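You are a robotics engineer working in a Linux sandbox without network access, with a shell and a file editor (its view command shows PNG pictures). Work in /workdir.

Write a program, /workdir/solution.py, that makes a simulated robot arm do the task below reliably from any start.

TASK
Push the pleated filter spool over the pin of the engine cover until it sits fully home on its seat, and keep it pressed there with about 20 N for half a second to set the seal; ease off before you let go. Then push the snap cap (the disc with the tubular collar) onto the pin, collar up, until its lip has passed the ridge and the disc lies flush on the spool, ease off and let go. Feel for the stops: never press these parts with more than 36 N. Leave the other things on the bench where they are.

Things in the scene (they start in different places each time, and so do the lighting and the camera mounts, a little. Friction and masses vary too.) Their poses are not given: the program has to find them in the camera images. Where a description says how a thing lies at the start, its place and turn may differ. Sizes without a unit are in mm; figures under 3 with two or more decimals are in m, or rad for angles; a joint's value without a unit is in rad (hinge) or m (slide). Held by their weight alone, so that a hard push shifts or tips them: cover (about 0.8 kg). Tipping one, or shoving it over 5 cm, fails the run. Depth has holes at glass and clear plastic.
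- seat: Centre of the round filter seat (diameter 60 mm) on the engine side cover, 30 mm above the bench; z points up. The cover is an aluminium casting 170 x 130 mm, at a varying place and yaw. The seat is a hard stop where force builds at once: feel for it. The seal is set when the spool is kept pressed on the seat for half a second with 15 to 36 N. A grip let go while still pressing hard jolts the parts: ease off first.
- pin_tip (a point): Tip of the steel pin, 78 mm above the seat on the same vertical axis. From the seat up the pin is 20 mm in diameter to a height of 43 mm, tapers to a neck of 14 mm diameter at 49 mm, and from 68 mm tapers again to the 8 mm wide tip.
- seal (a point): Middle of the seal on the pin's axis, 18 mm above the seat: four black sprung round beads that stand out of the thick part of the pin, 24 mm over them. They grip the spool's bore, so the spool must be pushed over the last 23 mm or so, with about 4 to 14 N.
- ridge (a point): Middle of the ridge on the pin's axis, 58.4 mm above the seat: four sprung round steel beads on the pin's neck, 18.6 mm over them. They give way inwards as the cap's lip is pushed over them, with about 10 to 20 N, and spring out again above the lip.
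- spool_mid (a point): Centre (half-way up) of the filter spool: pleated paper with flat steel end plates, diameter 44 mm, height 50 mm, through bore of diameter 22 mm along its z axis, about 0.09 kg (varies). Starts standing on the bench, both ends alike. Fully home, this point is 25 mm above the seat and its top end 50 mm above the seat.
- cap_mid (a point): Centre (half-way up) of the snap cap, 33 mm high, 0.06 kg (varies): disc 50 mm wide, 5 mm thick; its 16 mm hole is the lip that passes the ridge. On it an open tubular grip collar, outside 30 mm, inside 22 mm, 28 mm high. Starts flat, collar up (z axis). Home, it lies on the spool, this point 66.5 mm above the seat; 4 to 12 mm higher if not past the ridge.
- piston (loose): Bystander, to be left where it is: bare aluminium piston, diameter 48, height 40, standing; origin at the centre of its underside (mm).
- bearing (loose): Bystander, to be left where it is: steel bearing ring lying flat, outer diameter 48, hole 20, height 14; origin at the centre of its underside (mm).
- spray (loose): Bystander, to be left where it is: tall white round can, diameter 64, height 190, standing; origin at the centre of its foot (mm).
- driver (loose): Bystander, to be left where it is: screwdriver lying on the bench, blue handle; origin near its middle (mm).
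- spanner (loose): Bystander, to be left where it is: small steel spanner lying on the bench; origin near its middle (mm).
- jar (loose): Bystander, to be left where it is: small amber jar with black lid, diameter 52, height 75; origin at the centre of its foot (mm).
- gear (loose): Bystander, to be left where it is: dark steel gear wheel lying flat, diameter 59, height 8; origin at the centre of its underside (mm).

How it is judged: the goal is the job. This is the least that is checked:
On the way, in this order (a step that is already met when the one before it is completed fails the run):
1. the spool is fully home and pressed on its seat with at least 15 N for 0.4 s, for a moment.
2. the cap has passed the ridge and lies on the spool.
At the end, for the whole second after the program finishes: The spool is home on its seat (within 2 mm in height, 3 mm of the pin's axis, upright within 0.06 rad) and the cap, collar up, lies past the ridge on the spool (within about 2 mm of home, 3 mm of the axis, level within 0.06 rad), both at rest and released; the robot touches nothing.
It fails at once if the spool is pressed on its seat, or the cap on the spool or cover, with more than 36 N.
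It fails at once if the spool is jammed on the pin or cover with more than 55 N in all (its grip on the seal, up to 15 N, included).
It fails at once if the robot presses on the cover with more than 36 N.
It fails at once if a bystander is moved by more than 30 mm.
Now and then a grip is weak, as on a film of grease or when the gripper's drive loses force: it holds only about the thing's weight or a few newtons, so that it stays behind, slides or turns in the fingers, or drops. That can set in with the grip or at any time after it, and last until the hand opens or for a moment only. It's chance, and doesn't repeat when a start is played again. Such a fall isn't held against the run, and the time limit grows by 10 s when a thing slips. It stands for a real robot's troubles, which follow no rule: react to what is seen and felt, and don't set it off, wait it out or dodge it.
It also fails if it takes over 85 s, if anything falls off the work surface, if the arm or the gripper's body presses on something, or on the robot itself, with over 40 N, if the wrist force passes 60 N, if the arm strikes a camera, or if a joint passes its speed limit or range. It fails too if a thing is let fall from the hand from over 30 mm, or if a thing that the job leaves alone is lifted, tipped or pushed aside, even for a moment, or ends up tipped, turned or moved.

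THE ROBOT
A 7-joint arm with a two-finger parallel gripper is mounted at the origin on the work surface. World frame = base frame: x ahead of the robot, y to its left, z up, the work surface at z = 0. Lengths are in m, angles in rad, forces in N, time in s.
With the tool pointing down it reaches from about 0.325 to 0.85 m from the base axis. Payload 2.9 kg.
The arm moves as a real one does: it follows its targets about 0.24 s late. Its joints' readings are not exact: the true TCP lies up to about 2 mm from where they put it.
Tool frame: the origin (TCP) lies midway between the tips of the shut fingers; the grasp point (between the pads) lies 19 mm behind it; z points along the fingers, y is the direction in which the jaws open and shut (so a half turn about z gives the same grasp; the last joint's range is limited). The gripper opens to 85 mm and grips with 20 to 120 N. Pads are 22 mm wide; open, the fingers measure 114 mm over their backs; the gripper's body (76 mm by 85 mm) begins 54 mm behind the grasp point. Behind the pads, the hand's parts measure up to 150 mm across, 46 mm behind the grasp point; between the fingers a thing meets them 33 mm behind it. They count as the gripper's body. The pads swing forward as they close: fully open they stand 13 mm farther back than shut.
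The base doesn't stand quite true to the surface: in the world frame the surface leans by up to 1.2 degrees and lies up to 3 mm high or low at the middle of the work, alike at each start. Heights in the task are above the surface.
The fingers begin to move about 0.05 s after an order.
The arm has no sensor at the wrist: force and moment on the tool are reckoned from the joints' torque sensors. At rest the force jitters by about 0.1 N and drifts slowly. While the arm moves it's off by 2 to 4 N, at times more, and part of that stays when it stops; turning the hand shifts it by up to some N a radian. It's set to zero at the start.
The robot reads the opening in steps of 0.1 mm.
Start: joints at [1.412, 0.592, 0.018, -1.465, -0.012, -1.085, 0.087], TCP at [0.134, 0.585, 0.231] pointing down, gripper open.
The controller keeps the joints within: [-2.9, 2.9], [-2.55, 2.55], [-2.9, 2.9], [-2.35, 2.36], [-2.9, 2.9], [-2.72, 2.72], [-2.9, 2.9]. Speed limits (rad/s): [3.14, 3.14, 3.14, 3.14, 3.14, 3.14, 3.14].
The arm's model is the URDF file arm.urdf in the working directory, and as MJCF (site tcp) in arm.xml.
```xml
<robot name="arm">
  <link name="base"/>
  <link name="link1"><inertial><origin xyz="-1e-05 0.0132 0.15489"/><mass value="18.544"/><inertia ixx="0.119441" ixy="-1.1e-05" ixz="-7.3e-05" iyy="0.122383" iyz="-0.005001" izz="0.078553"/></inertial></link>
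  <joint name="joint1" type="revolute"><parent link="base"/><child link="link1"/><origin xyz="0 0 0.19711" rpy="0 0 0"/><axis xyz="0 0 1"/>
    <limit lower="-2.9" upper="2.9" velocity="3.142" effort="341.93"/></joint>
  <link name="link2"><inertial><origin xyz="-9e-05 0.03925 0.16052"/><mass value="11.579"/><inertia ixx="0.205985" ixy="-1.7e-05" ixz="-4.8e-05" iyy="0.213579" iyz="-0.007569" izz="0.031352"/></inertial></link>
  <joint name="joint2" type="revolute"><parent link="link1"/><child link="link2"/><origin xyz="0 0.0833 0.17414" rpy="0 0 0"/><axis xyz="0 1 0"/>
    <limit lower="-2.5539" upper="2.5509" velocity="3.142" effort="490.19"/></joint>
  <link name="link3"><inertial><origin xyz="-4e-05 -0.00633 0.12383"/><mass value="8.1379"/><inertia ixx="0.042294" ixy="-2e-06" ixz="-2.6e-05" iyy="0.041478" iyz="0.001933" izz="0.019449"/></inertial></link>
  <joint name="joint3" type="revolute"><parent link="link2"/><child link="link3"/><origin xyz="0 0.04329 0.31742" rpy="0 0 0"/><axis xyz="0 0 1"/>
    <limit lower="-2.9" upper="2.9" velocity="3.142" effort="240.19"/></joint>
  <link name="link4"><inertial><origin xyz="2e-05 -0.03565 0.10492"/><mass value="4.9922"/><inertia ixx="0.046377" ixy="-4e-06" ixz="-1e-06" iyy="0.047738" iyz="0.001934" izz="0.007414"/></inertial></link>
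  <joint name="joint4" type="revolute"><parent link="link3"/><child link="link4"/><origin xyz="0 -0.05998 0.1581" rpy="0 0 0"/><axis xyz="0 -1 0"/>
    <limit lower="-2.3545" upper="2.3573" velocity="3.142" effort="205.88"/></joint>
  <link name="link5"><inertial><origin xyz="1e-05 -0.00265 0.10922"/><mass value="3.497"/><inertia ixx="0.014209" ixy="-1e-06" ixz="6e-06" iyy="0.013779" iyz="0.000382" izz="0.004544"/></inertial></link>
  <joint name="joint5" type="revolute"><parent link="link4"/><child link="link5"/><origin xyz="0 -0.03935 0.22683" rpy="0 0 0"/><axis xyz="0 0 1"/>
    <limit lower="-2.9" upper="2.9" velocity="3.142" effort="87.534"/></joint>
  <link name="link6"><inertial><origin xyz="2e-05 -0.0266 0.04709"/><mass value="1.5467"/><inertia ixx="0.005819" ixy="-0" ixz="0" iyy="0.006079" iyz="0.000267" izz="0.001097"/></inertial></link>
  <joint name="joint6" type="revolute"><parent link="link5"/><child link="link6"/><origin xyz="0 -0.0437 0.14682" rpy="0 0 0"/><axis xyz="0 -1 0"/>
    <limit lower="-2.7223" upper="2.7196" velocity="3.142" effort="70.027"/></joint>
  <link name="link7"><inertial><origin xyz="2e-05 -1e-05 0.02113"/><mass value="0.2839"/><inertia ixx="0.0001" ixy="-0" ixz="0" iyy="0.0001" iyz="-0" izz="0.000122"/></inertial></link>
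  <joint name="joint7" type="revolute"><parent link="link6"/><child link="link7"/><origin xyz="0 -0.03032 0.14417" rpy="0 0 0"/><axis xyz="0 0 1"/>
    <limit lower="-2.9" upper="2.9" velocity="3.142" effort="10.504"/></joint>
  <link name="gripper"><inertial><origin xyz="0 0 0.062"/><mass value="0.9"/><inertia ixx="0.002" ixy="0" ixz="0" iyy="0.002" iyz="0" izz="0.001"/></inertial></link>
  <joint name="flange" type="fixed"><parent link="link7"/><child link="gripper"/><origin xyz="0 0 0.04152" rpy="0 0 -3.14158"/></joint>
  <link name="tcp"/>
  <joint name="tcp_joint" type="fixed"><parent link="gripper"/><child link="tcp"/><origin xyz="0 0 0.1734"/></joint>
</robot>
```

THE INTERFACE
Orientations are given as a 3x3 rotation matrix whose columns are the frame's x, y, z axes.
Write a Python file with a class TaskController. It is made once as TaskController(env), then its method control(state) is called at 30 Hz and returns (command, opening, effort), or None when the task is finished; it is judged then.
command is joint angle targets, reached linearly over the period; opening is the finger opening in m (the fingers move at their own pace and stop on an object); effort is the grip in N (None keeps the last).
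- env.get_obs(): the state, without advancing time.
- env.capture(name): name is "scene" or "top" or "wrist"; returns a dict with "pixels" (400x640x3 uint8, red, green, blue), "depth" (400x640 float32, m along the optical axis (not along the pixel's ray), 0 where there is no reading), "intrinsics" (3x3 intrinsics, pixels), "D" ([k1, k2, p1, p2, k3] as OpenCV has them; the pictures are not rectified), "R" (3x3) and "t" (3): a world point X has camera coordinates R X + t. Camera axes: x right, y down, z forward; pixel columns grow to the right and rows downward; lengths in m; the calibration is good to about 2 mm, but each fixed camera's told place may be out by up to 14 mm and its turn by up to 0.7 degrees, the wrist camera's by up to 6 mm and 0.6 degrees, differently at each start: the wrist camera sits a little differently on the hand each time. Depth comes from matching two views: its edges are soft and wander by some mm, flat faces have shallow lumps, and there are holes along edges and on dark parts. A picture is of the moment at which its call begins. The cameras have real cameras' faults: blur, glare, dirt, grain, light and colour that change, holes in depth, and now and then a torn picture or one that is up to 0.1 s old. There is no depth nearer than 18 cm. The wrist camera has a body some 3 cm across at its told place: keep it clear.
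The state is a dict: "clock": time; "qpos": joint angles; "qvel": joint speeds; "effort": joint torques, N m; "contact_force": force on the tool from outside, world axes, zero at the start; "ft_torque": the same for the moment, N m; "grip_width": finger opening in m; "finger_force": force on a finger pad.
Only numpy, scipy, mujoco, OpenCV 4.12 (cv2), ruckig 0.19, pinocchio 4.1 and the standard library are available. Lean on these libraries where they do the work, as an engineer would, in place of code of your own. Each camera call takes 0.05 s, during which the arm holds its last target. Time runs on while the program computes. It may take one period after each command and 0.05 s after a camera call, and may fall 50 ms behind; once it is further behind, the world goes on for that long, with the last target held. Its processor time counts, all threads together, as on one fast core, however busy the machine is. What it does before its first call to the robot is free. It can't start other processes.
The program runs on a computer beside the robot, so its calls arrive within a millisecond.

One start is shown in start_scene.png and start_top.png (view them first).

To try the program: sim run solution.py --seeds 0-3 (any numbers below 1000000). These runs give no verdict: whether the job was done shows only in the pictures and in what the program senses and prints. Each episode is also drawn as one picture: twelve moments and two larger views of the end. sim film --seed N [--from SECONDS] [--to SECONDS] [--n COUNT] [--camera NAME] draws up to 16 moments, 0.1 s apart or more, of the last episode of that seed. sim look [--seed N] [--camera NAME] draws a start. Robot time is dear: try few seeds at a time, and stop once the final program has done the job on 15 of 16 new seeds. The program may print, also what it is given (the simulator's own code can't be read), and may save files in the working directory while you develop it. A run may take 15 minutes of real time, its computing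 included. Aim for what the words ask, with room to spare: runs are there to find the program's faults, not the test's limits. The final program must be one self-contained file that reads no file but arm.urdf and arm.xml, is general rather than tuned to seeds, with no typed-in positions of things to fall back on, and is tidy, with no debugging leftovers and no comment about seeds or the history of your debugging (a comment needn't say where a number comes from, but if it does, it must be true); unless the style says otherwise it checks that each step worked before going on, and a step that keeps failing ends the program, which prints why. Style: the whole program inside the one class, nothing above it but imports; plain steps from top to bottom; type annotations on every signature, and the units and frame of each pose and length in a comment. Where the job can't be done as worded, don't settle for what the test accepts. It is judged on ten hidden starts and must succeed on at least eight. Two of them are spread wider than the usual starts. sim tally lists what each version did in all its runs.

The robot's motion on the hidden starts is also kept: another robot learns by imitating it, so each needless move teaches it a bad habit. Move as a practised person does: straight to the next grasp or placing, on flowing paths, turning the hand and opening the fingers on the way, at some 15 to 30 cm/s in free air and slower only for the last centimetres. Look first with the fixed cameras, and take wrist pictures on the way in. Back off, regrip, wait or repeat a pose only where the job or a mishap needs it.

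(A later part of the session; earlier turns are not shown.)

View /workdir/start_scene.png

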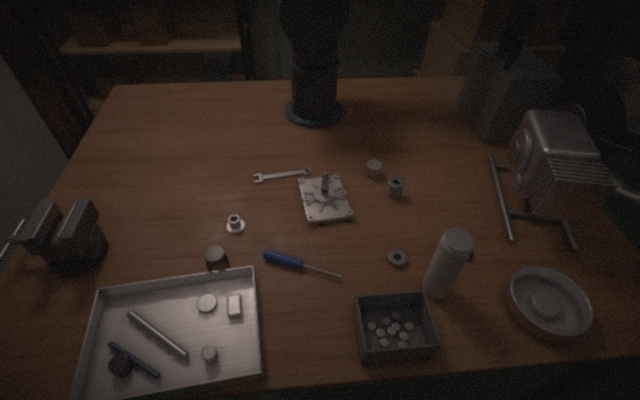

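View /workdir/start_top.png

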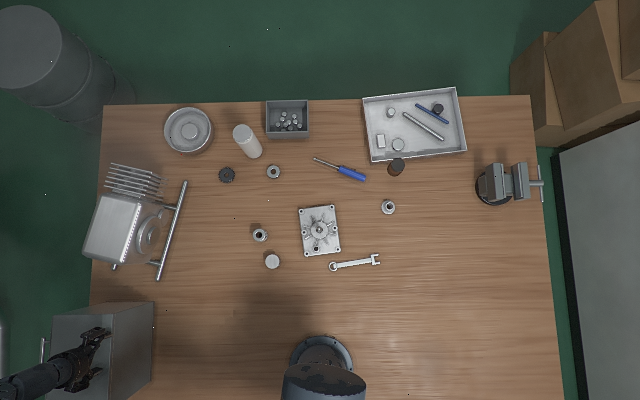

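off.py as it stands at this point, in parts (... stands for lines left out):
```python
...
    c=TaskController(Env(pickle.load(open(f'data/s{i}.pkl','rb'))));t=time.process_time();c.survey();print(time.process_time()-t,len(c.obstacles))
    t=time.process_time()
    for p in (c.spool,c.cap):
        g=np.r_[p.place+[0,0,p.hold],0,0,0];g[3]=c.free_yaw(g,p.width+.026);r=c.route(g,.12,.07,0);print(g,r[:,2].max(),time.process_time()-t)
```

```bash
cd /workdir; cat > solution.py <<'E'
from collections.abc import Callable, Generator
from types import SimpleNamespace
from typing import Any

import cv2
import mujoco
import numpy as np
import ruckig
from scipy import ndimage, optimize, spatial
from scipy.spatial.transform import Rotation


class TaskController:
    """Presses the filter spool onto the cover's pin, then snaps the cap on.

    Units are m, rad, N and s. Unless a comment says otherwise, places are in the bench
    frame: the world frame leant so that z is the height above the work surface.
    A pose is the TCP's [x, y, z, yaw, pitch, roll]; with all angles zero the hand points
    down and its camera is towards +x. An outline is the (radius, height) polyline of a
    round thing, in m from the centre of its underside.
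    Steps are generators that yield once per control period. A step that went wrong
    raises RuntimeError.
    """

    Step = Generator[None, None, Any]

    PERIOD = 1 / 30  # s
    SPEED = 0.27  # m/s in free air
    GRIP = 70.0  # N
    TRIES = 5  # per part
    SEAT = 0.030  # m above the bench
    TIP = 0.108  # m above the bench
    UP = np.array([0.0, 0.0, 1.0])

    # Outlines of the pin on its seat, from the bench up: bare, and with the spool home.
    BARE_PIN = np.array([(0, 108), (4, 108), (7, 98), (7, 79), (10, 73), (10, 30), (30, 30), (30, 26)]) / 1e3
    LOADED_PIN = np.array([(0, 108), (4, 108), (7, 98), (7, 80), (22, 80), (22, 30), (30, 30), (30, 26)]) / 1e3
    # A relief is a thing's height (m) in the top camera's soft depth, in 5 mm rings about its axis.
    PIN_RELIEF = np.array([90, 75, 48, 33, 30, 29, 25]) / 1e3
    PISTON_RELIEF = np.array([40, 40, 39, 38, 29, 6, 0]) / 1e3
    BEARING_RELIEF = np.array([2, 5, 11, 12, 8, 2, 0]) / 1e3

    def __init__(self, env: Any) -> None:
        self.env = env
        self.model = mujoco.MjModel.from_xml_path("arm.xml")
        self.data = mujoco.MjData(self.model)
        # Lengths in m. width: where it is gripped; rim: radii of the two edges of its top face;
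        # hold: fingertips above its underside; home: its underside above the bench when fitted;
        # catch: how far above home the sprung beads meet it; pin: what it is put onto.
        self.spool = SimpleNamespace(
            name="spool", height=0.050, width=0.044, rim=(0.011, 0.0215), hold=0.023,
            home=self.SEAT, catch=0.023, pin=self.BARE_PIN, lookalike=self.PISTON_RELIEF,
            outline=np.array([(11, 0), (11, 50), (22, 50), (22, 0), (11, 0)]) / 1e3,
            relief=np.array([12, 20, 42, 44, 21, 2, 0]) / 1e3)
        self.cap = SimpleNamespace(
            name="cap", height=0.033, width=0.030, rim=(0.011, 0.0145), hold=0.014,
            home=self.SEAT + 0.050, catch=0.012, pin=self.LOADED_PIN, lookalike=self.BEARING_RELIEF,
            outline=np.array([(8, 0), (8, 5), (11, 5), (11, 33), (15, 33), (15, 5), (25, 5), (25, 0), (8, 0)]) / 1e3,
            relief=np.array([4, 12, 20, 11, 4, 1, 0]) / 1e3)
        self.lean = np.eye(3)  # rotation, world from bench
        self.origin = np.zeros(3)  # m, world: the bench frame's origin
        self.clutter = np.zeros((0, 3))  # m: tops of everything that stands on the bench
        self.obstacles = self.clutter  # the same without the part being fitted
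        self.pin = np.zeros(3)  # m: the bench under the pin's axis
        self.level = 0.0  # m: the bench's height as the wrist camera sees it
        self.in_hand = np.zeros(3)  # m, tool frame: the held part's underside, as the wrist camera sees it
        self.rim_in_hand = np.zeros(3)  # m, tool frame: where its top face was seen on gripping
        self.tare = np.zeros(3)  # N: the force reading with nothing touched
        self.pose = np.zeros(6)  # commanded pose
        self.opening = 0.085  # m, commanded
        self.state = env.get_obs()
        self.joints = np.array(self.state["qpos"])  # rad, commanded
        self.steps = self.job()

    def control(self, state: dict[str, Any]) -> tuple[np.ndarray, float, float] | None:
        self.state = state
        try:
            next(self.steps)
        except StopIteration:
            return None
        except RuntimeError as reason:
            print(f"Stopped: {reason}.")
            return None
        self.joints = self.solve_joints(self.pose, self.joints)
        return self.joints, self.opening, self.GRIP

    # ------------------------------------------------------------------ the job

    def job(self) -> Step:
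        self.survey()
        yield from self.fit(self.spool)
        yield from self.fit(self.cap)
        print(f"Done after {self.state['clock']:.1f} s.")

    def fit(self, part: SimpleNamespace) -> Step:
        """Takes one part from the bench to its home on the pin, trying again after a mishap."""
        for attempt in range(self.TRIES):
            try:
                if attempt:
                    yield from self.recover(part)
                yield from self.pick(part)
                if not self.on_pin(part.place):
                    yield from self.carry(part)
                yield from self.push_home(part)
                yield from self.let_go(part.width + 0.024)
                if part is self.cap:
                    yield from self.withdraw()
                self.clutter = self.obstacles
                return
            except RuntimeError as mishap:
                print(f"Mishap at {self.state['clock']:.1f} s: {mishap}.")
        if self.on_pin(self.pose[:3]):
            yield from self.let_go(0.085)
        raise RuntimeError(f"the {part.name} is not fitted after {self.TRIES} tries")

    def survey(self) -> None:
        """Finds the bench, the pin, the parts and the clutter with the fixed cameras."""
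        _, _, other_plane = self.view_from("scene", frames=1, stride=3)
        picture, points, plane = self.view_from("top", frames=3, stride=1)
        slope = (plane[:2] + other_plane[:2]) / 2
        self.lean = Rotation.from_rotvec([slope[1], -slope[0], 0]).as_matrix()
        self.pin = self.match_relief(picture, points, plane, self.PIN_RELIEF, self.PISTON_RELIEF)[0]
        self.origin = np.array([0, 0, -slope @ self.pin[:2]])
        for part in (self.spool, self.cap):
            # Centres of its underside (m): where it may start, best guess first, and where it was last seen.
            part.starts = self.match_relief(picture, points, plane, part.relief, part.lookalike)
            part.place = None
        position, turn = self.tool()
        self.pose = np.r_[position, Rotation.from_matrix(turn * [1, -1, -1]).as_euler("ZYX")]

        # The highest point of each 1 cm cell, without the robot: its foot and what is above its fingertips.
        points[..., 2] = cv2.medianBlur(points[..., 2].astype(np.float32), 3)
        tops = points[(picture["depth"] > 0) & (points[..., 2] > 0.012) & (points[..., 2] < position[2] + 0.025)]
        radius = np.linalg.norm(tops[:, :2], axis=1)
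        tops = tops[(radius > 0.2) & (radius < 1.1)]
        tops = tops[np.argsort(-tops[:, 2])]
        cells = np.round(tops[:, :2] / 0.01) @ [1000, 1]
        self.clutter = np.vstack([tops[np.unique(cells, return_index=True)[1]], self.pin + self.TIP * self.UP])
        print(f"Seen from above: pin {self.pin[:2].round(3)}, spool {self.spool.starts[0][:2].round(3)}, "
              f"cap {self.cap.starts[0][:2].round(3)}.")

    def pick(self, part: SimpleNamespace) -> Step:
        """Reaches for the standing part, correcting by wrist pictures on the way, and grips it."""
        first = part.place is None
        guess = part.starts[0] + self.level * self.UP if first else part.place
        if first:
            self.obstacles = self.clutter[np.linalg.norm(self.clutter[:, :2] - guess[:2], axis=1) > 0.042]
        opening = part.width + 0.026
        goal = np.r_[guess + part.hold * self.UP, 0, 0, 0]
        goal[3] = self.free_yaw(goal, opening)
        seen: list[np.ndarray] = []

        def grasp_place(place: np.ndarray) -> np.ndarray:
            # Half of the level is put down to the camera, and the last grip showed its sideways error.
            return place - self.hand_turn(goal) @ [0, self.in_hand[1], part.hold - self.level / 2]

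        def watch() -> np.ndarray | None:
            self.opening = opening
            if self.tool()[0][2] > guess[2] + part.height + 0.035:
                self.sight(seen, self.look(), part.outline, guess)
            if len(seen) < 2:
                return None
            part.place = np.median(seen[-3:], axis=0)
            return grasp_place(part.place) - goal[:3]

        goal[:3] = grasp_place(guess)
        hover = guess[2] + part.height + 0.07
        path = self.route(goal, 0.04 if first else 0.0, hover, opening)
        yield from self.follow(path, watch, hover - goal[2] - 0.015)
        if first and part is self.spool:
            self.shift_map(part.place - guess)
        yield from self.settle(0.003)
        yield from self.grip(part)

    def shift_map(self, shift: np.ndarray) -> None:
        """Moves all that the top camera found by its error (m), which the wrist camera has shown."""
        shift = shift * [1, 1, 0]
        self.clutter, self.obstacles, self.pin = self.clutter + shift, self.obstacles + shift, self.pin + shift
        for part in (self.spool, self.cap):
            part.starts = [start + shift for start in part.starts]

    def grip(self, part: SimpleNamespace) -> Step:
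        """Closes the fingers on the part and measures where it sits between them."""
        self.tare = self.force()
        before = self.find_rim(self.look(), part, part.place + part.height * self.UP, np.eye(3), (0.004, 0.004, 0))
        yield from self.close_fingers()
        self.check_grip(part.width)
        picture = self.look()
        position, turn = picture["tool"]
        after = self.find_rim(picture, part, before, turn, (0.004, 0.010, 0))
        # The fingers centre the part. The wrist camera's own error stays in this offset,
        # and so cancels against the same error in the place of the pin.
        self.in_hand = (part.place + after - before - position) @ turn
        self.rim_in_hand = (after - position) @ turn
        print(f"The {part.name} is gripped, {self.state['grip_width'] * 1e3:.1f} mm wide, "
              f"at {(self.in_hand * 1e3).round(1)} mm in the hand.")

    def carry(self, part: SimpleNamespace) -> Step:
        """Brings the held part to just over the pin's tip, correcting by wrist pictures on the way."""
        hang = self.in_hand[2]  # m of the part below the fingertips
        guess = np.r_[self.pin[:2], self.level]
        goal = np.r_[guess + (part.home + hang) * self.UP, 0, 0, 0]
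        goal[3] = self.free_yaw(goal, part.width + 0.024)
        above = (self.TIP + 0.008) * self.UP - self.hand_turn(goal) @ self.in_hand
        goal[:3] = guess + above
        seen: list[np.ndarray] = []
        slides = [0.0]

        def watch() -> np.ndarray | None:
            picture = self.look()
            slides.append(self.slide(picture, part))
            if min(np.abs(slides[-2:])) > 0.002:
                raise RuntimeError(f"the {part.name} has shifted in the fingers")
            self.sight(seen, picture, part.pin, guess)
            if len(seen) < 2:
                return None
            self.pin = np.median(seen[-3:], axis=0)
            return self.pin + above - goal[:3]

        path = self.route(goal, 0.05, goal[2] + 0.025, part.width, hang)
        yield from self.follow(path, watch, 0.012, part.width)
        yield from self.settle(0.002, axes=2)

    def push_home(self, part: SimpleNamespace) -> Step:
        """Slides the part down the pin, feels for its stop and presses it there."""
        home = self.pin[2] + part.home + self.in_hand[2]  # m: the TCP's height with the part home
        forces, heights = [], []  # N on the tool; m of the TCP above home
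        slides = [0.0, 0.0]  # m that the part has slid down in the fingers
        speed = 0.0  # m/s, downwards
        drag = 0.0  # N that the seal takes of the push
        pressed = 0.0  # s
        target = 24.0  # N
        for tick in range(round(12 / self.PERIOD)):
            self.check_grip(part.width)
            forces.append(self.force())
            heights.append(self.tool()[0][2] - home)
            if heights[-1] > part.catch + 0.012:
                self.tare = np.mean(forces[-10:], axis=0)
            push = (np.mean(forces[-2:], axis=0) - self.tare)[2]
            if tick % 8 == 0 and heights[-1] > 0.004:
                slides.append(self.slide(self.look(), part))
            if max(slides[-2:]) < -0.004 or heights[-1] < -0.005:
                raise RuntimeError(f"the fingers slide down the {part.name}")
            slid = max(slides[-2:])

            if part is self.spool:
                if 0.002 < heights[-1] - slid < 0.012:
                    drag += 0.2 * (np.clip(push, 0, 14) - drag)
                target = 21 + 0.65 * drag
            still = len(heights) > 6 and abs(heights[-6] - heights[-1]) < 0.0002
            pressed = pressed + self.PERIOD if still and push > target - 2.5 else 0.0
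            if pressed > (0.6 if part is self.spool else 0.15):
                break

            # Brisk down to the beads, slower over them, and at a creep governed by force on the stop.
            to_go = self.pose[2] - home - max(slid, 0)
            limit = min(0.040, (0.022 if part is self.spool else 0.010) + 4 * max(to_go - part.catch, 0),
                        0.005 + 4 * max(to_go - 0.002, 0))
            gain = 0.0002 if to_go < 0.002 else 0.002  # m/s per N
            speed = min(speed + 0.25 * self.PERIOD, limit, gain * (target - push))
            self.pose[2] -= speed * self.PERIOD
            if push > 17:
                self.pose[2] = max(self.pose[2], home + heights[-1] - 0.003)
            yield
        else:
            raise RuntimeError(f"no stop is felt under the {part.name}")
        proud = heights[-1] - self.slide(self.look(), part)
        print(f"The {part.name} is pressed with {push:.1f} N (drag {drag:.1f} N), {proud * 1e3:+.1f} mm from its expected stop.")
        if abs(proud) > 0.003:
            raise RuntimeError(f"the {part.name} has not stopped at its home")

    def let_go(self, opening: float) -> Step:
        """Eases off and opens the fingers to the opening (m)."""
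        for _ in range(60):
            if (self.force() - self.tare)[2] < 8:
                break
            # Friction in the joints swallows the first millimetres of a reversal.
            self.pose[2] += (0.020 if self.pose[2] - self.tool()[0][2] < 0.003 else 0.006) * self.PERIOD
            yield
        self.opening = opening
        for _ in range(20):
            yield
            if self.state["grip_width"] > opening - 0.014:
                break

    def withdraw(self) -> Step:
        """Rises clear of the cap and checks with the wrist camera that it lies on the spool."""
        yield from self.follow(self.smooth([self.pose, self.pose + [0, 0, 0.06, 0, 0, 0]]))
        yield from self.settle(0.005)
        for _ in range(4):
            place = self.find_on_pin(self.look(), self.cap)
            if place is not None and abs(place[2] - self.level - self.cap.home) < 0.0025:
                print(f"The cap is seen {(place[2] - self.level - self.cap.home) * 1e3:+.1f} mm from its home.")
                return
            yield
        raise RuntimeError("the cap is not seen lying on the spool")

    def close_fingers(self) -> Step:
        self.opening = 0.0
        for _ in range(30):
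            # The pads swing forward as they close; this takes up the joints' friction ahead of the lift.
            self.pose[2] = min(self.pose[2] + 0.0004, self.tool()[0][2] + 0.002)
            yield
            if self.state["finger_force"] > 10:
                break
        yield from self.wait(0.07)

    def holds(self, width: float) -> bool:
        """Whether the fingers are shut on something of about this width (m)."""
        return self.opening == 0 and -0.007 < self.state["grip_width"] - width < 0.003

    def check_grip(self, width: float) -> None:
        if not self.holds(width):
            raise RuntimeError(f"the part is not in the fingers, which are {self.state['grip_width'] * 1e3:.0f} mm apart")

    def on_pin(self, place: np.ndarray) -> bool:
        """Whether a place (m) is on the pin's axis."""
        return np.linalg.norm(place[:2] - self.pin[:2]) < 0.015

    # ------------------------------------------------------------------ after a mishap

    def recover(self, part: SimpleNamespace) -> Step:
        """Empties the hand and finds the part again, standing on the bench or on the pin."""
        if part.place is None:
            part.starts.append(part.starts.pop(0))
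            return
        if self.holds(part.width):
            hang = self.in_hand[2] + max(self.slide(self.look(), part), 0)
            threaded = self.on_pin(self.pose[:3]) and self.tool()[0][2] - hang < self.pin[2] + self.TIP - 0.010
            if not threaded:
                goal = np.r_[part.starts[0] + (self.level + hang + 0.005) * self.UP, 0, 0, 0]
                goal[3] = self.free_yaw(goal, part.width + 0.026)
                yield from self.follow(self.route(goal, 0.0, goal[2] + 0.04, part.width, hang), width=part.width)
                yield from self.settle(0.003)
        yield from self.let_go(part.width + 0.026)
        for _ in range(4):
            axis = yield from self.search(part)
            if axis[2] > np.cos(0.1):
                return
            yield from self.stand_up(part, axis)
        raise RuntimeError(f"the {part.name} does not stay upright")

    def search(self, part: SimpleNamespace) -> Step:
        """Looks from ever higher until the part is seen at rest. Notes its place and returns its axis."""
        spot = self.tool()[0][:2]
        bearing = np.arctan2(spot[1], spot[0])
        for height, outwards in ((0.18, 0.0), (0.34, 0.0), (0.34, 0.15), (0.34, -0.15)):
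            radius = np.clip(np.linalg.norm(spot) + outwards, 0.36, 0.72)
            yaw = self.pose[3] if height < 0.2 else bearing
            view = np.array([radius * np.cos(bearing), radius * np.sin(bearing), height, yaw, 0, 0])
            yield from self.follow(self.route(view, float(np.clip(0.13 - self.pose[2], 0, 0.06)), height, self.opening))
            yield from self.settle(0.005)
            last, misses = None, 0
            for _ in range(12):
                found = self.find_loose(self.look(), part)
                if found and last and np.linalg.norm(found[0] - last[0]) < 0.003:
                    part.place, axis = found
                    print(f"The {part.name} is found at {part.place.round(3)}, leaning {np.degrees(np.arccos(axis[2])):.0f} degrees.")
                    return axis
                last, misses = found, misses + (found is None)
                if misses == 2:
                    break
                yield from self.wait(0.15)
        raise RuntimeError(f"the {part.name} is nowhere to be seen")

    def stand_up(self, part: SimpleNamespace, axis: np.ndarray) -> Step:
        """Grips the toppled part across its axis with the hand leaning one way, and sets it down where
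        it started with the hand leaning the other. An upturned cap gets only as far as onto its side."""
        tilt = np.arccos(axis[2])
        upturned = tilt > 2.5
        width = 0.050 if upturned else part.width
        along = 0.003 if upturned else 0.025 if part is self.spool else 0.021  # m up the axis, where it is gripped
        centre = part.place + along * axis - self.level / 2 * self.UP
        heading = np.arctan2(axis[1], axis[0])
        headings = heading + (np.arange(12) * np.pi / 6 if upturned else
                              np.array([0, np.pi]) if part is self.spool and tilt > 1.3 else np.zeros(1))
        bearing = np.arctan2(centre[1], centre[0])
        headings = bearing + (headings - bearing + np.pi) % (2 * np.pi) - np.pi
        opening = min(width + 0.034, 0.085)
        pitches = (0.8, 0.6) if upturned else (min(tilt / 2, 0.55), min(tilt / 2, 0.3))
        poses = np.array([(0, 0, 0, yaw, pitch, 0) for pitch in pitches for yaw in headings])
        poses[:, :3] = centre + self.hand_turn(poses) @ [0, -self.in_hand[1], 0.008]

        def path_in(pose: np.ndarray) -> np.ndarray:
            back = pose - np.r_[self.hand_turn(pose)[:, 2] * 0.05, 0, 0, 0]
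            return self.smooth([*self.route(back, 0.0, back[2] + 0.02, opening), pose])

        path = self.roomiest_path(poses, opening, path_in)
        self.opening = opening
        yield from self.follow(path)
        yield from self.settle(0.003)
        self.tare = self.force()
        yield from self.close_fingers()
        self.check_grip(width)

        pitch = max(self.pose[4] - tilt, -1.05)
        rest = tilt - (self.pose[4] - pitch)  # rad: how far the part still leans when it is let go
        drop = (part.outline[:, 0] * np.sin(rest) + (along - part.outline[:, 1]) * np.cos(rest)).max()  # m below the grip
        centre = part.starts[0] + (self.level / 2 + drop + 0.007) * self.UP
        bearing = np.arctan2(centre[1], centre[0])
        poses = np.array([(0, 0, 0, bearing + twist, pitch, 0) for twist in np.linspace(-2.4, 2.4, 17)])
        poses[:, :3] = centre + self.hand_turn(poses) @ [0, 0, 0.008]
        path = self.roomiest_path(poses, opening, lambda pose: self.route(pose, 0.06, pose[2] + 0.06, width, 0.03))
        yield from self.follow(path, width=width)
        yield from self.settle(0.003)
        self.tare = self.force()
        yield from self.let_go(opening)
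        yield from self.wait(0.2)

    # ------------------------------------------------------------------ seeing

    def view_from(self, name: str, frames: int, stride: int) -> tuple[dict[str, Any], np.ndarray, np.ndarray]:
        """A fixed camera's picture with its depth averaged, its pixels' points (m, world x and y, height
        above the bench) and the bench's plane as it sees it (m, world z = plane @ [x, y, 1])."""
        pictures = [self.env.capture(name) for _ in range(frames)]
        depths = np.array([picture["depth"] for picture in pictures])
        picture = dict(pictures[0], depth=depths.sum(0) / np.maximum((depths > 0).sum(0), 1))
        points = self.unproject(picture, np.s_[0:400:stride, 0:640:stride])
        x, y, z = points.reshape(-1, 3)[::5].T
        near = (abs(z) < 0.04) & (x > 0.25) & (x < 0.8) & (abs(y) < 0.4)
        terms, z = np.c_[x, y, np.ones_like(x)][near], z[near]
        if len(z) < 100:
            raise RuntimeError(f"the {name} camera does not show the bench")
        plane = np.array([0, 0, np.median(z)])
        for band in (0.015, 0.008, 0.005, 0.004):
            flat = abs(z - terms @ plane) < band
            plane = np.linalg.lstsq(terms[flat], z[flat], rcond=None)[0]
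        points[..., 2] -= points[..., :2] @ plane[:2] + plane[2]
        return picture, points, plane

    def match_relief(self, picture: dict[str, Any], points: np.ndarray, plane: np.ndarray,
                     relief: np.ndarray, lookalike: np.ndarray) -> list[np.ndarray]:
        """The three places (m) within reach where the top view is most like the relief, best first.
        Places that are more like the lookalike rank lower."""
        x, y = np.mgrid[0.15:0.9:0.002, -0.6:0.6:0.002]
        grid = np.dstack([x, y, plane[0] * x + plane[1] * y + plane[2] + 0.8 * relief.max()])
        pixels = self.project(picture, grid).astype(np.float32)
        valid = (picture["depth"] > 0).astype(np.float32)
        heights = cv2.remap(points[..., 2].astype(np.float32) * valid, pixels, None, cv2.INTER_LINEAR)
        valid = cv2.remap(valid, pixels, None, cv2.INTER_LINEAR)
        radius = np.hypot(*np.mgrid[-16:17, -16:17]) * 0.002
        disc = (radius < 0.033).astype(np.float32)
        shapes = [np.interp(radius, (np.arange(7) + 0.5) * 0.005, rings) * disc for rings in (relief, lookalike)]
        # Squared differences, summed over the pixels that have depth.
        actual = cv2.filter2D(heights**2 / np.maximum(valid, 1e-3), -1, disc)
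        expected = [cv2.filter2D(valid, -1, shape**2) for shape in shapes]
        own, other = (actual - 2 * cv2.filter2D(heights, -1, shape) + square for shape, square in zip(shapes, expected))
        misfit = own / np.maximum(expected[0], 1e-9) * np.where(ndimage.minimum_filter(other, 5) < own, 3, 1)
        misfit[(expected[0] < 0.3 * (shapes[0] ** 2).sum()) | (np.hypot(x, y) < 0.28) | (np.hypot(x, y) > 0.87)] = np.inf
        places = []
        for _ in range(3):
            best = np.unravel_index(misfit.argmin(), misfit.shape)
            print('   relief', x[best].round(3), y[best].round(3), misfit[best].round(3))  #DBG
            places.append(np.array([x[best], y[best], 0.0]))
            misfit[np.hypot(x - x[best], y - y[best]) < 0.04] = np.inf
        return places

    def look(self) -> dict[str, Any]:
        """A wrist picture, with R and t for the bench frame and the tool's place when it was taken."""
        self.state = self.env.get_obs()
        picture = self.env.capture("wrist")
        return dict(picture, R=picture["R"] @ self.lean, t=picture["t"] + picture["R"] @ self.origin, tool=self.tool())

    def sight(self, seen: list[np.ndarray], picture: dict[str, Any], outline: np.ndarray, guess: np.ndarray) -> None:
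        """Adds the upright thing's place (m) to those seen, if the picture shows it near the guess (m)."""
        place = self.locate(picture, outline, seen[-1] if seen else guess, 0.024 if seen else 0.040)
        if place is not None:
            seen.append(place)

    def locate(self, picture: dict[str, Any], outline: np.ndarray, guess: np.ndarray,
               reach: float, rise: float = 0.0) -> np.ndarray | None:
        """Fits an upright outline to the wrist camera's depth, within reach (m) beside the guess (m) and up to
        rise (m) above it. Returns the centre of its underside (m), or None if it isn't seen there."""
        wide, tall = outline.max(axis=0)
        ends = self.project(picture, guess + np.array([[0, 0, 0], [0, 0, tall]]))
        if (ends < 30).any() or (ends > [610, 370]).any():
            return None
        bench = self.unproject(picture, np.s_[0:400:8, 0:640:8]).reshape(-1, 3)
        bench = bench[(abs(bench[:, 2]) < 0.014) & (np.linalg.norm(bench[:, :2] - guess[:2], axis=1) < 0.16)]
        if len(bench) < 50:
            return None
        level = np.median(bench[:, 2])
        base = guess[2] - self.level + level
        low = np.maximum(ends.min(axis=0) - 80, 0).astype(int)
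        high = np.minimum(ends.max(axis=0) + 80, [640, 400]).astype(int)
        points = self.unproject(picture, np.s_[low[1]:high[1], low[0]:high[0]]).reshape(-1, 3)
        points = points[(np.linalg.norm(points[:, :2] - guess[:2], axis=1) < wide + reach)
                        & (points[:, 2] > base + max(0.018, outline[:, 1].min()))
                        & (points[:, 2] < base + rise + tall + 0.006)]
        if len(points) < 100:
            return None
        few = points[::len(points) // 100]
        shifts = np.mgrid[-reach:reach + 1e-6:0.004, -reach:reach + 1e-6:0.004, 0:rise + 1e-6:0.003].reshape(3, -1).T
        tried = np.r_[guess[:2], base] + shifts
        place = tried[np.exp(-(self.gap(few - tried[:, None], outline) / 0.003) ** 2).sum(axis=1).argmax()]
        # What shows through a bore is no part of the thing.
        radius = np.linalg.norm(points[:, :2] - place[:2], axis=1)
        points = points[(radius < wide + 0.003) & (radius >= outline[:, 0].min()) & (points[:, 2] > place[2] + 0.015)]
        if len(points) < 100:
            return None
        points = points[::len(points) // 500 + 1]
        fit = optimize.least_squares(lambda centre: self.gap(points - centre, outline), place,
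                                     loss="cauchy", f_scale=0.001, x_scale=0.001, max_nfev=12)
        print('   locate %.2f' % self.state['clock'], *(picture['tool'][0] * 1e3).round(), '|', *(fit.x * 1e3).round(1), len(points), np.mean(fit.fun < 0.002).round(2), round(level * 1e3, 1))  #DBG
        if np.mean(fit.fun < 0.002) < 0.75 or abs(fit.x[2] - place[2]) > 0.004 or np.mean(points[:, 2] > fit.x[2] + 0.6 * tall) < 0.03:
            return None
        self.level = level
        return fit.x

    def find_on_pin(self, picture: dict[str, Any], part: SimpleNamespace) -> np.ndarray | None:
        """Centre of the part's underside (m) if it is seen somewhere along the pin."""
        if part is self.spool:
            # The bare pin would pass for the wall of the spool's bore, so that is left out.
            outline, rise = part.outline[1:4], 0.051
        else:
            outline, rise = part.outline, 0.021
        return self.locate(picture, outline, np.r_[self.pin[:2], self.level + part.home], 0.008, rise)

    def find_loose(self, picture: dict[str, Any], part: SimpleNamespace) -> tuple[np.ndarray, np.ndarray] | None:
        """Centre of the underside (m) and axis of the part, wherever and however it lies in the wrist picture."""
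        place = self.find_on_pin(picture, part)
        if place is not None:
            return place, self.UP
        # Points that stand clear of everything on the map.
        points = self.unproject(picture, np.s_[0:400:2, 0:640:2])
        new = (points[..., 2] > self.level + 0.012) & (points[..., 2] < self.level + 0.095)
        nearest = spatial.KDTree(self.obstacles[:, :2]).query(points[new][:, :2], k=10, distance_upper_bound=0.018)[1]
        new[new] = points[new][:, 2] > np.r_[self.obstacles[:, 2] + 0.012, 0][nearest].max(axis=1) + self.level
        new = ndimage.binary_opening(new)
        labels, count = ndimage.label(ndimage.binary_dilation(new, iterations=3))
        blobs = sorted((points[new & (labels == label)] for label in range(1, count + 1)), key=len, reverse=True)

        def axis_of(angles: np.ndarray) -> np.ndarray:
            return np.array([np.sin(angles[0]) * np.cos(angles[1]), np.sin(angles[0]) * np.sin(angles[1]), np.cos(angles[0])])

        def gaps(guess: np.ndarray, blob: np.ndarray) -> np.ndarray:
            offsets, axis = blob - guess[:3], axis_of(guess[3:])
            along = offsets @ axis
            across = np.linalg.norm(offsets - along[:, None] * axis, axis=1)
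            return self.gap(np.c_[across, 0 * across, along + part.height / 2], part.outline)

        # Guesses are the part's middle (m) and its axis' lean and heading.
        lying = [(1.57, heading) for heading in np.arange(4) * np.pi / 4] if part is self.spool else \
                [(3.1, 0.0)] + [(1.9, heading) for heading in np.arange(6) * np.pi / 3]
        fits = []
        for blob in blobs[:3]:
            if len(blob) < 30 or np.ptp(blob[:, :2], axis=0).max() < 0.025:
                continue
            blob = blob[::len(blob) // 200 + 1]
            middle = np.r_[np.median(blob[:, :2], axis=0), np.percentile(blob[:, 2], 95) - 0.022]
            fits += [optimize.least_squares(gaps, np.r_[middle, angles], args=(blob,), loss="cauchy", f_scale=0.0015,
                                            x_scale=[0.001] * 3 + [0.05] * 2, max_nfev=20) for angles in [(0.05, 0.0), *lying]]
        if not fits:
            return None
        fit = min(fits, key=lambda fit: fit.cost / len(fit.fun))
        print('   loose', [len(b) for b in blobs[:5]], fit.x.round(3), np.mean(fit.fun < 0.002).round(2))  #DBG
        if np.mean(fit.fun < 0.002) < 0.75:
            return None
        axis = axis_of(fit.x[3:])
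        if part is self.spool and axis[2] < 0:
            axis = -axis
        return fit.x[:3] - axis * part.height / 2, axis

    @staticmethod
    def gap(points: np.ndarray, outline: np.ndarray) -> np.ndarray:
        """Distances (m) of points (m, in the thing's own frame) from its surface."""
        radius = np.hypot(points[..., 0], points[..., 1])[..., None] - outline[:-1, 0]
        height = points[..., 2:] - outline[:-1, 1]
        wide, tall = np.diff(outline, axis=0).T
        along = np.clip((radius * wide + height * tall) / (wide**2 + tall**2), 0, 1)
        return np.sqrt(((radius - along * wide) ** 2 + (height - along * tall) ** 2).min(axis=-1))

    def slide(self, picture: dict[str, Any], part: SimpleNamespace) -> float:
        """How far (m) the held part has slid towards the fingertips since it was gripped."""
        position, turn = picture["tool"]
        gripped = position + turn @ self.rim_in_hand
        rim = self.find_rim(picture, part, gripped, turn, (0, 0, 0.024))
        print('   slide %.2f %.1f' % (self.state['clock'], (rim - gripped) @ turn[:, 2] * 1e3)) if abs((rim - gripped) @ turn[:, 2]) > .0009 else 0  #DBG
        return (rim - gripped) @ turn[:, 2]

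    def find_rim(self, picture: dict[str, Any], part: SimpleNamespace, guess: np.ndarray,
                 turn: np.ndarray, reach: tuple[float, float, float]) -> np.ndarray:
        """Centre (m) of the part's top face, from its two round edges in the colour picture. The face is square
        to the z axis of the rotation turn, and within reach (m, along turn's axes) of the guess (m)."""
        grey = cv2.GaussianBlur(np.sqrt(cv2.cvtColor(picture["pixels"], cv2.COLOR_RGB2GRAY), dtype=np.float32), (0, 0), 0.8)
        angles = np.linspace(0, 2 * np.pi, 40, endpoint=False)
        circle = np.c_[np.cos(angles), np.sin(angles)] @ turn[:, :2].T
        # For each edge, one circle on the face and one beside it.
        inner, outer = part.rim
        circles = np.array([inner + 0.0007, inner - 0.0007, outer - 0.0007, outer + 0.0007])[:, None, None] * circle
        for spans, step in ((reach, 0.001), (np.minimum(reach, 0.001), 0.00025)):
            tried = guess + np.mgrid[tuple(slice(-span, span + 1e-6, step) for span in spans)].reshape(3, -1).T @ turn.T
            pixels = self.project(picture, tried[:, None] + circles.reshape(-1, 3)).astype(np.float32)
            shades = cv2.remap(grey, pixels, None, cv2.INTER_LINEAR).reshape(-1, 2, 2, len(angles))
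            contrast = np.sqrt(abs(shades[:, :, 0] - shades[:, :, 1]) + 0.05).mean(axis=(1, 2))
            guess = tried[contrast.argmax()]
        return guess

    @staticmethod
    def project(picture: dict[str, Any], points: np.ndarray) -> np.ndarray:
        """Pixels (column, row) of points (m, in the frame of the picture's R and t), for a lens without distortion."""
        rays = (points @ picture["R"].T + picture["t"]) @ picture["intrinsics"].T
        return rays[..., :2] / rays[..., 2:]

    @staticmethod
    def unproject(picture: dict[str, Any], window: tuple[slice, slice]) -> np.ndarray:
        """Points (m, in the frame of the picture's R and t) of a window of pixels. Holes lie at the camera."""
        pixels = np.dstack(np.mgrid[window][::-1]).astype(np.float32)
        rays = cv2.undistortPoints(pixels.reshape(-1, 1, 2), picture["intrinsics"], np.array(picture["D"]))
        depth = picture["depth"][window][..., None]
        return (np.dstack([rays.reshape(pixels.shape) * depth, depth]) - picture["t"]) @ picture["R"]

    # ------------------------------------------------------------------ planning

    def hand_balls(self, poses: np.ndarray, opening: float, hang: float = 0.0) -> tuple[np.ndarray, np.ndarray]:
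        """Centres (m, per pose) and radii (m) of balls that cover the hand, and a held part
        that hangs (m) beyond the fingertips."""
        # Tool frame, m: centre and radius.
        balls = [(0, 0, hang - 0.018, 0.030) if hang else (0, 0, -0.012, 0.012),
                 (0.078, 0, -0.143, 0.024), (0.045, 0, -0.150, 0.030),  # camera
                 (0, 0, -0.200, 0.050), (0, 0, -0.290, 0.060), (0, 0, -0.360, 0.075)]  # wrist
        for side in (-1, 1):
            balls += [(0, side * (opening / 2 + 0.005), -0.010, 0.013), (0, side * (opening / 2 + 0.008), -0.034, 0.016),
                      (0, side * (0.040 + 0.2 * opening), -0.065, 0.020), (0, side * 0.020, -0.105, 0.042)]
        balls = np.array(balls)
        return poses[:, None, :3] + balls[:, :3] @ self.hand_turn(poses).transpose(0, 2, 1), balls[:, 3]

    def tops_near(self, centres: np.ndarray) -> np.ndarray:
        """The obstacle tops (m) that the balls at these centres (m) may come near."""
        low, high = centres[..., :2].min(axis=(0, 1)) - 0.09, centres[..., :2].max(axis=(0, 1)) + 0.09
        return self.obstacles[((self.obstacles[:, :2] > low) & (self.obstacles[:, :2] < high)).all(axis=1)]

    def room(self, poses: np.ndarray, opening: float) -> np.ndarray:
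        """The hand's clearance (m) at each pose, counted up to 2 cm. The pin between the fingers doesn't count."""
        centres, radii = self.hand_balls(poses, opening)
        tops = self.tops_near(centres)
        offsets = centres[:, :, None] - tops[np.linalg.norm(tops[:, :2] - poses[0, :2], axis=1) > 0.032]
        offsets[..., 2] = np.maximum(offsets[..., 2], 0)
        return (np.linalg.norm(offsets, axis=-1) - radii[:, None]).min(axis=(1, 2), initial=0.02)

    def free_yaw(self, goal: np.ndarray, opening: float) -> float:
        """The yaw that keeps the hand at the goal pose clear of its neighbours with the least turn of the wrist."""
        twists = np.linspace(-2, 2, 41)
        twist = self.pose[3] - np.arctan2(self.pose[1], self.pose[0])
        poses = np.tile(goal, (len(twists), 1))
        poses[:, 3] = np.arctan2(goal[1], goal[0]) + twists
        print('   room', (self.room(poses, opening)[::2] * 1e3).round().astype(int).tolist())  #DBG
        return poses[np.argmax(self.room(poses, opening) - 0.003 * abs(twists - twist) - 0.002 * abs(twists)), 3]

    def roomiest_path(self, poses: np.ndarray, opening: float, plan: Callable[[np.ndarray], np.ndarray]) -> np.ndarray:
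        """The planned path to the clearest of the poses that the joints can follow."""
        room = self.room(poses, opening)
        for choice in np.argsort(0.002 * np.linalg.norm(poses[:, 3:] - self.pose[3:], axis=1) - room):
            if room[choice] < -0.004:
                continue
            path = plan(poses[choice])
            joints = [self.joints]
            for pose in path[::5]:
                joints.append(self.solve_joints(pose, joints[-1]))
            # Within 1 cm of path no joint may turn faster than 2.5 rad/s at full speed.
            if (np.abs(joints) < self.model.jnt_range[:, 1] - 0.05).all() \
                    and np.abs(np.diff(joints, axis=0)).max() < 2.5 * 0.01 / self.SPEED \
                    and np.linalg.norm(self.tool(joints[-1])[0] - pose[:3]) < 0.001:
                return path
        raise RuntimeError("the hand has no room to stand the part up")

    def route(self, goal: np.ndarray, lift: float, hover: float, opening: float, hang: float = 0.0) -> np.ndarray:
        """Poses that rise by lift (m), pass over whatever is in the way, and come down to the goal pose
        from the height hover (m). The opening (m) and a held part's hang (m) give the hand's size."""
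        share = np.linspace(0, 1, 30)
        poses = self.pose + share[:, None] * (goal - self.pose)
        poses[:, 3:] = self.pose[3:] + np.clip(share / 0.75, 0, 1)[:, None] * (goal - self.pose)[3:]
        radius = np.linalg.norm(poses[:, :2], axis=1, keepdims=True)
        poses[:, :2] *= np.maximum(radius, min(0.42, radius[0, 0], radius[-1, 0])) / radius
        centres, radii = self.hand_balls(poses, opening, hang)
        x, y, z = np.moveaxis(self.tops_near(centres) - centres[:, :, None], -1, 0)
        square = (radii[:, None] + 0.024) ** 2 - x**2 - y**2
        floor = poses[:, 2] + np.where(square > 0, z + np.sqrt(abs(square)), -1).max(axis=(1, 2), initial=-1)
        floor[0] = max(floor[0], self.pose[2] + lift)
        floor[-1] = max(floor[-1], hover)
        # A taut line over the floor.
        for first in range(len(share) - 1):
            floor[first + 1] = floor[first] + ((floor[first + 1:] - floor[first]) / np.arange(1, len(share) - first)).max()
        poses[:, 2] = floor
        return self.smooth([self.pose, *poses, goal])

    @staticmethod
    def lengths(poses: np.ndarray) -> np.ndarray:
        """Distance (m) along a list of poses, a turn of 1 rad counting as 0.17 m."""
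        steps = np.linalg.norm(np.diff(poses, axis=0) * [1, 1, 1, 0.17, 0.17, 0.17], axis=1)
        return np.r_[0, np.cumsum(steps + 1e-9)]

    def smooth(self, corners: list[np.ndarray]) -> np.ndarray:
        """Poses 2 mm apart along the corner poses, the corners rounded and the ends kept."""
        lengths = self.lengths(np.array(corners))
        marks = np.linspace(0, lengths[-1], int(lengths[-1] / 0.002) + 2)
        poses = np.array([np.interp(marks, lengths, column) for column in np.transpose(corners)]).T
        padded = np.pad(poses, ((40, 40), (0, 0)), mode="reflect", reflect_type="odd")
        return ndimage.gaussian_filter1d(padded, 9, axis=0)[40:-40]

    # ------------------------------------------------------------------ moving

    def follow(self, path: np.ndarray, watch: Callable[[], np.ndarray | None] | None = None,
               gate: float = 0.0, width: float | None = None) -> Step:
        """Runs along the path's poses. Over the last stretch, watch is asked now and then for a shift (m) of
        the path; until it has given one, the hand keeps gate (m) short of the end. A grip of the given
        width (m) is checked throughout. On a mishap the hand brakes before the error is passed on."""
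        lengths = self.lengths(path)
        end = lengths[-1]
        # Four degrees of freedom: the distance along the path and the shift.
        generator, motion, trajectory = ruckig.Ruckig(4), ruckig.InputParameter(4), ruckig.Trajectory(4)
        motion.synchronization = ruckig.Synchronization.No
        motion.max_velocity = [self.SPEED, 0.08, 0.08, 0.08]
        motion.max_acceleration = [0.6, 0.4, 0.4, 0.4]
        motion.max_jerk = [4.0] * 4
        motion.target_position = [max(end - gate, 0), 0, 0, 0]
        clock = self.env.get_obs()["clock"]
        next_look, give_up = clock, clock + end / self.SPEED + 2.0
        sure, mishap = watch is None, None
        while True:
            left = end - motion.current_position[0]
            try:
                if width and not mishap:
                    self.check_grip(width)
                if watch and not mishap and left < gate + 0.22 and (left > 0.002 or not sure) and clock >= next_look:
                    next_look = clock + 0.18
                    shift = watch()
                    if shift is not None:
                        sure = True
                        motion.target_position = [end, *shift]
                    elif clock > give_up:
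                        raise RuntimeError("the wrist camera does not show what the hand is going to")
            except RuntimeError as error:
                mishap = error
                motion.control_interface = ruckig.ControlInterface.Velocity
                motion.max_acceleration, motion.max_jerk = [1.2] * 4, [12.0] * 4
            now = self.env.get_obs()["clock"] + self.PERIOD
            elapsed, clock = min(now - clock, 0.12), now
            generator.calculate(motion, trajectory)
            position, motion.current_velocity, motion.current_acceleration = trajectory.at_time(elapsed)
            motion.current_position = position
            self.pose = np.array([np.interp(position[0], lengths, column) for column in path.T])
            self.pose[:3] += position[1:]
            yield
            if trajectory.duration <= elapsed and mishap:
                raise mishap
            if trajectory.duration <= elapsed and sure:
                return

    def settle(self, tolerance: float, axes: int = 3) -> Step:
        """Lets the arm come within tolerance (m) of its commanded place, in x and y or in all three axes."""
        for _ in range(30):
            if np.linalg.norm((self.tool()[0] - self.pose[:3])[:axes]) < tolerance:
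                return
            yield

    def wait(self, duration: float) -> Step:
        for _ in range(round(duration / self.PERIOD)):
            yield

    def force(self) -> np.ndarray:
        """Force (N) on the tool."""
        return self.state["contact_force"] @ self.lean

    def tool(self, joints: np.ndarray | None = None) -> tuple[np.ndarray, np.ndarray]:
        """The TCP's place (m) and rotation at the given joint angles, or at the measured ones."""
        self.data.qpos[:] = self.state["qpos"] if joints is None else joints
        mujoco.mj_kinematics(self.model, self.data)
        site = self.data.site("tcp")
        return (site.xpos - self.origin) @ self.lean, self.lean.T @ site.xmat.reshape(3, 3)

    @staticmethod
    def hand_turn(pose: np.ndarray) -> np.ndarray:
        """The tool's rotation at a pose, or at each of several."""
        return Rotation.from_euler("ZYX", pose[..., 3:]).as_matrix() * [1, -1, -1]

    def solve_joints(self, pose: np.ndarray, joints: np.ndarray) -> np.ndarray:
        """Joint angles for a pose, next to the given ones. The third joint is kept still, so the elbow stays up."""
        goal_turn = self.hand_turn(pose)
        jacobian = np.zeros((6, 7))
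        for _ in range(3):
            position, turn = self.tool(joints)
            mujoco.mj_comPos(self.model, self.data)
            mujoco.mj_jacSite(self.model, self.data, jacobian[:3], jacobian[3:], self.data.site("tcp").id)
            jacobian[:, 2] = 0
            error = np.r_[self.lean @ (pose[:3] - position), self.lean @ Rotation.from_matrix(goal_turn @ turn.T).as_rotvec()]
            joints = joints + jacobian.T @ np.linalg.solve(jacobian @ jacobian.T + 1e-5 * np.eye(6), error)
        return joints
E
sed -i 's/p.place+/p.starts[0]+/; s/g\[3\]=c.free/c.obstacles=c.clutter[np.linalg.norm(c.clutter[:,:2]-g[:2],axis=1)>.042];g[3]=c.free/; s/c.route(g,.12,.07,0)/c.route(g,.04,.12,.07)/' off.py; python off.py | grep -v "^Seen"
```

```text
   relief 0.48 0.008 0.014
   relief 0.672 -0.258 0.412
   relief 0.218 0.554 0.672
   relief 0.606 -0.108 0.053
   relief 0.776 -0.234 0.262
   relief 0.408 0.0 0.313
   relief 0.554 0.242 0.083
   relief 0.768 -0.298 0.217
   relief 0.638 0.472 0.586
0.2454655600000002 0
   room [20, 20, 20, 20, 20, 20, 20, 20, 20, 20, 20, 20, 20, 20, 20, 20, 20, 20, 20, 20, 20]
[ 0.606  -0.108   0.023  -0.1764  0.      0.    ] 0.2722090626243687 0.02530452999999988
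   room [20, 20, 20, 20, 20, 20, 20, 20, 20, 20, 20, 20, 20, 20, 20, 20, 20, 20, 20, 20, 20]
[0.554  0.242  0.014  0.4118 0.     0.    ] 0.2729997352878676 0.03627743999999988
   relief 0.564 0.128 0.026
   relief 0.628 -0.29 0.436
   relief 0.208 0.598 0.446
   relief 0.526 -0.218 0.071
   relief 0.762 -0.212 0.316
   relief 0.492 0.104 0.327
   relief 0.442 0.236 0.075
   relief 0.754 -0.272 0.246
   relief 0.626 0.492 0.581
0.2503191100000002 0
   room [20, 20, 20, 20, 20, 20, 20, 20, 20, 20, 20, 20, 20, 20, 20, 20, 20, 20, 20, 20, 20]
[ 0.526  -0.218   0.023  -0.3929  0.      0.    ] 0.2756453738649063 0.023412110000000208
   room [20, 20, 20, 20, 20, 20, 20, 20, 20, 20, 20, 20, 20, 20, 20, 20, 20, 20, 20, 20, 20]
[0.442  0.236  0.014  0.4904 0.     0.    ] 0.27379501178770993 0.04061219999999999
   relief 0.58 0.038 0.024
   relief 0.686 -0.268 0.414
   relief 0.184 0.552 0.711
   relief 0.512 0.29 0.051
   relief 0.38 0.16 0.249
   relief 0.782 -0.23 0.307
   relief 0.65 -0.182 0.085
   relief 0.774 -0.296 0.237
   relief 0.718 0.14 0.559
0.24688756999999995 0
   room [20, 20, 20, 20, 20, 20, 20, 20, 20, 20, 20, 20, 20, 20, 20, 20, 20, 20, 20, 20, 20]
[0.512  0.29   0.023  0.5154 0.     0.    ] 0.27887161796847015 0.00980093999999987
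   room [19, 16, 14, 15, 17, 20, 20, 20, 20, 20, 20, 16, 8, 5, 8, 13, 19, 15, 14, 15, 18]
[ 0.65  -0.182  0.014 -0.273  0.     0.   ] 0.27615931421267853 0.029342589999999946
   relief 0.55 0.04 0.018
   relief 0.676 -0.294 0.403
   relief 0.15 0.544 0.737
   relief 0.472 -0.234 0.033
   relief 0.776 -0.24 0.319
   relief 0.488 -0.006 0.338
   relief 0.4 0.318 0.08
   relief 0.766 -0.304 0.312
   relief 0.354 0.538 0.662
0.24724599900000022 0
   room [20, 20, 20, 20, 20, 20, 20, 20, 20, 20, 20, 20, 20, 20, 20, 20, 20, 20, 20, 20, 20]
[ 0.472  -0.234   0.023  -0.4603  0.      0.    ] 0.2803281801630004 0.011155899999999885
   room [20, 20, 20, 20, 20, 20, 20, 20, 20, 20, 20, 20, 20, 20, 20, 20, 20, 20, 20, 20, 20]
[0.4    0.318  0.014  0.6717 0.     0.    ] 0.2824583767514714 0.018379379999999834
   relief 0.536 -0.032 0.02
   relief 0.79 0.098 0.243
   relief 0.658 -0.28 0.345
   relief 0.562 -0.25 0.076
   relief 0.76 -0.232 0.32
   relief 0.394 0.156 0.327
   relief 0.55 0.306 0.109
   relief 0.754 -0.298 0.278
   relief 0.314 0.556 0.515
0.2448938599999999 0
   room [20, 15, 12, 13, 14, 19, 20, 20, 20, 20, 20, 20, 20, 20, 20, 20, 19, 13, 12, 13, 15]
[ 0.562  -0.25    0.023  -0.4186  0.      0.    ] 0.27364396743342495 0.020111759999999812
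   room [20, 20, 20, 20, 20, 20, 20, 20, 20, 20, 20, 20, 20, 20, 20, 20, 20, 20, 20, 20, 20]
[0.55   0.306  0.014  0.5077 0.     0.    ] 0.2754455116751705 0.030907679999999882
   relief 0.634 0.11 0.035
   relief 0.668 -0.294 0.353
   relief 0.576 -0.552 0.765
   relief 0.466 -0.176 0.052
   relief 0.766 -0.232 0.28
   relief 0.686 0.06 0.342
   relief 0.522 0.346 0.114
   relief 0.76 -0.298 0.375
   relief 0.632 0.474 0.486
0.22895222000000004 0
   room [20, 20, 20, 20, 20, 20, 20, 20, 20, 20, 20, 20, 20, 20, 20, 20, 20, 20, 20, 20, 20]
[ 0.466  -0.176   0.023  -0.3611  0.      0.    ] 0.2787221034060493 0.008187289999999958
   room [20, 20, 20, 20, 20, 20, 20, 20, 20, 20, 20, 20, 20, 20, 20, 20, 20, 20, 20, 20, 20]
[0.522  0.346  0.014  0.5853 0.     0.    ] 0.2833293630454989 0.019779250000000026
   relief 0.606 0.074 0.019
   relief 0.668 -0.304 0.362
   relief 0.154 0.544 0.704
   relief 0.63 0.224 0.075
   relief 0.772 -0.236 0.283
   relief 0.538 0.038 0.309
   relief 0.448 -0.22 0.078
   relief 0.764 -0.3 0.323
   relief 0.624 0.472 0.608
0.23626418999999999 0
   room [12, 4, 3, 6, 12, 19, 18, 3, -9, -18, -23, -13, 2, 15, 20, 18, 9, 3, 3, 8, 15]
[0.63   0.224  0.023  1.0416 0.     0.    ] 0.2855095669407913 0.015609119999999699
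   room [20, 20, 20, 20, 20, 20, 20, 20, 20, 20, 20, 20, 20, 20, 20, 20, 20, 20, 20, 20, 20]
[ 0.448  -0.22    0.014  -0.4565  0.      0.    ] 0.2827969403396114 0.022825429999999702
   relief 0.54 0.12 0.026
   relief 0.672 -0.286 0.402
   relief 0.204 0.55 0.711
   relief 0.442 -0.316 0.049
   relief 0.772 -0.232 0.294
   relief 0.468 0.096 0.343
   relief 0.486 0.37 0.133
   relief 0.696 0.102 0.631
   relief 0.35 0.548 0.64
0.22318360000000004 0
   room [20, 20, 20, 20, 20, 20, 20, 20, 20, 20, 20, 20, 20, 20, 20, 20, 20, 20, 20, 20, 20]
[ 0.442  -0.316   0.023  -0.6207  0.      0.    ] 0.2784156557415285 0.01061440999999963
   room [20, 20, 20, 20, 20, 20, 20, 20, 20, 20, 20, 20, 20, 20, 20, 20, 20, 20, 20, 20, 20]
[0.486  0.37   0.014  0.6507 0.     0.    ] 0.28300108395964696 0.020865849999999853
```

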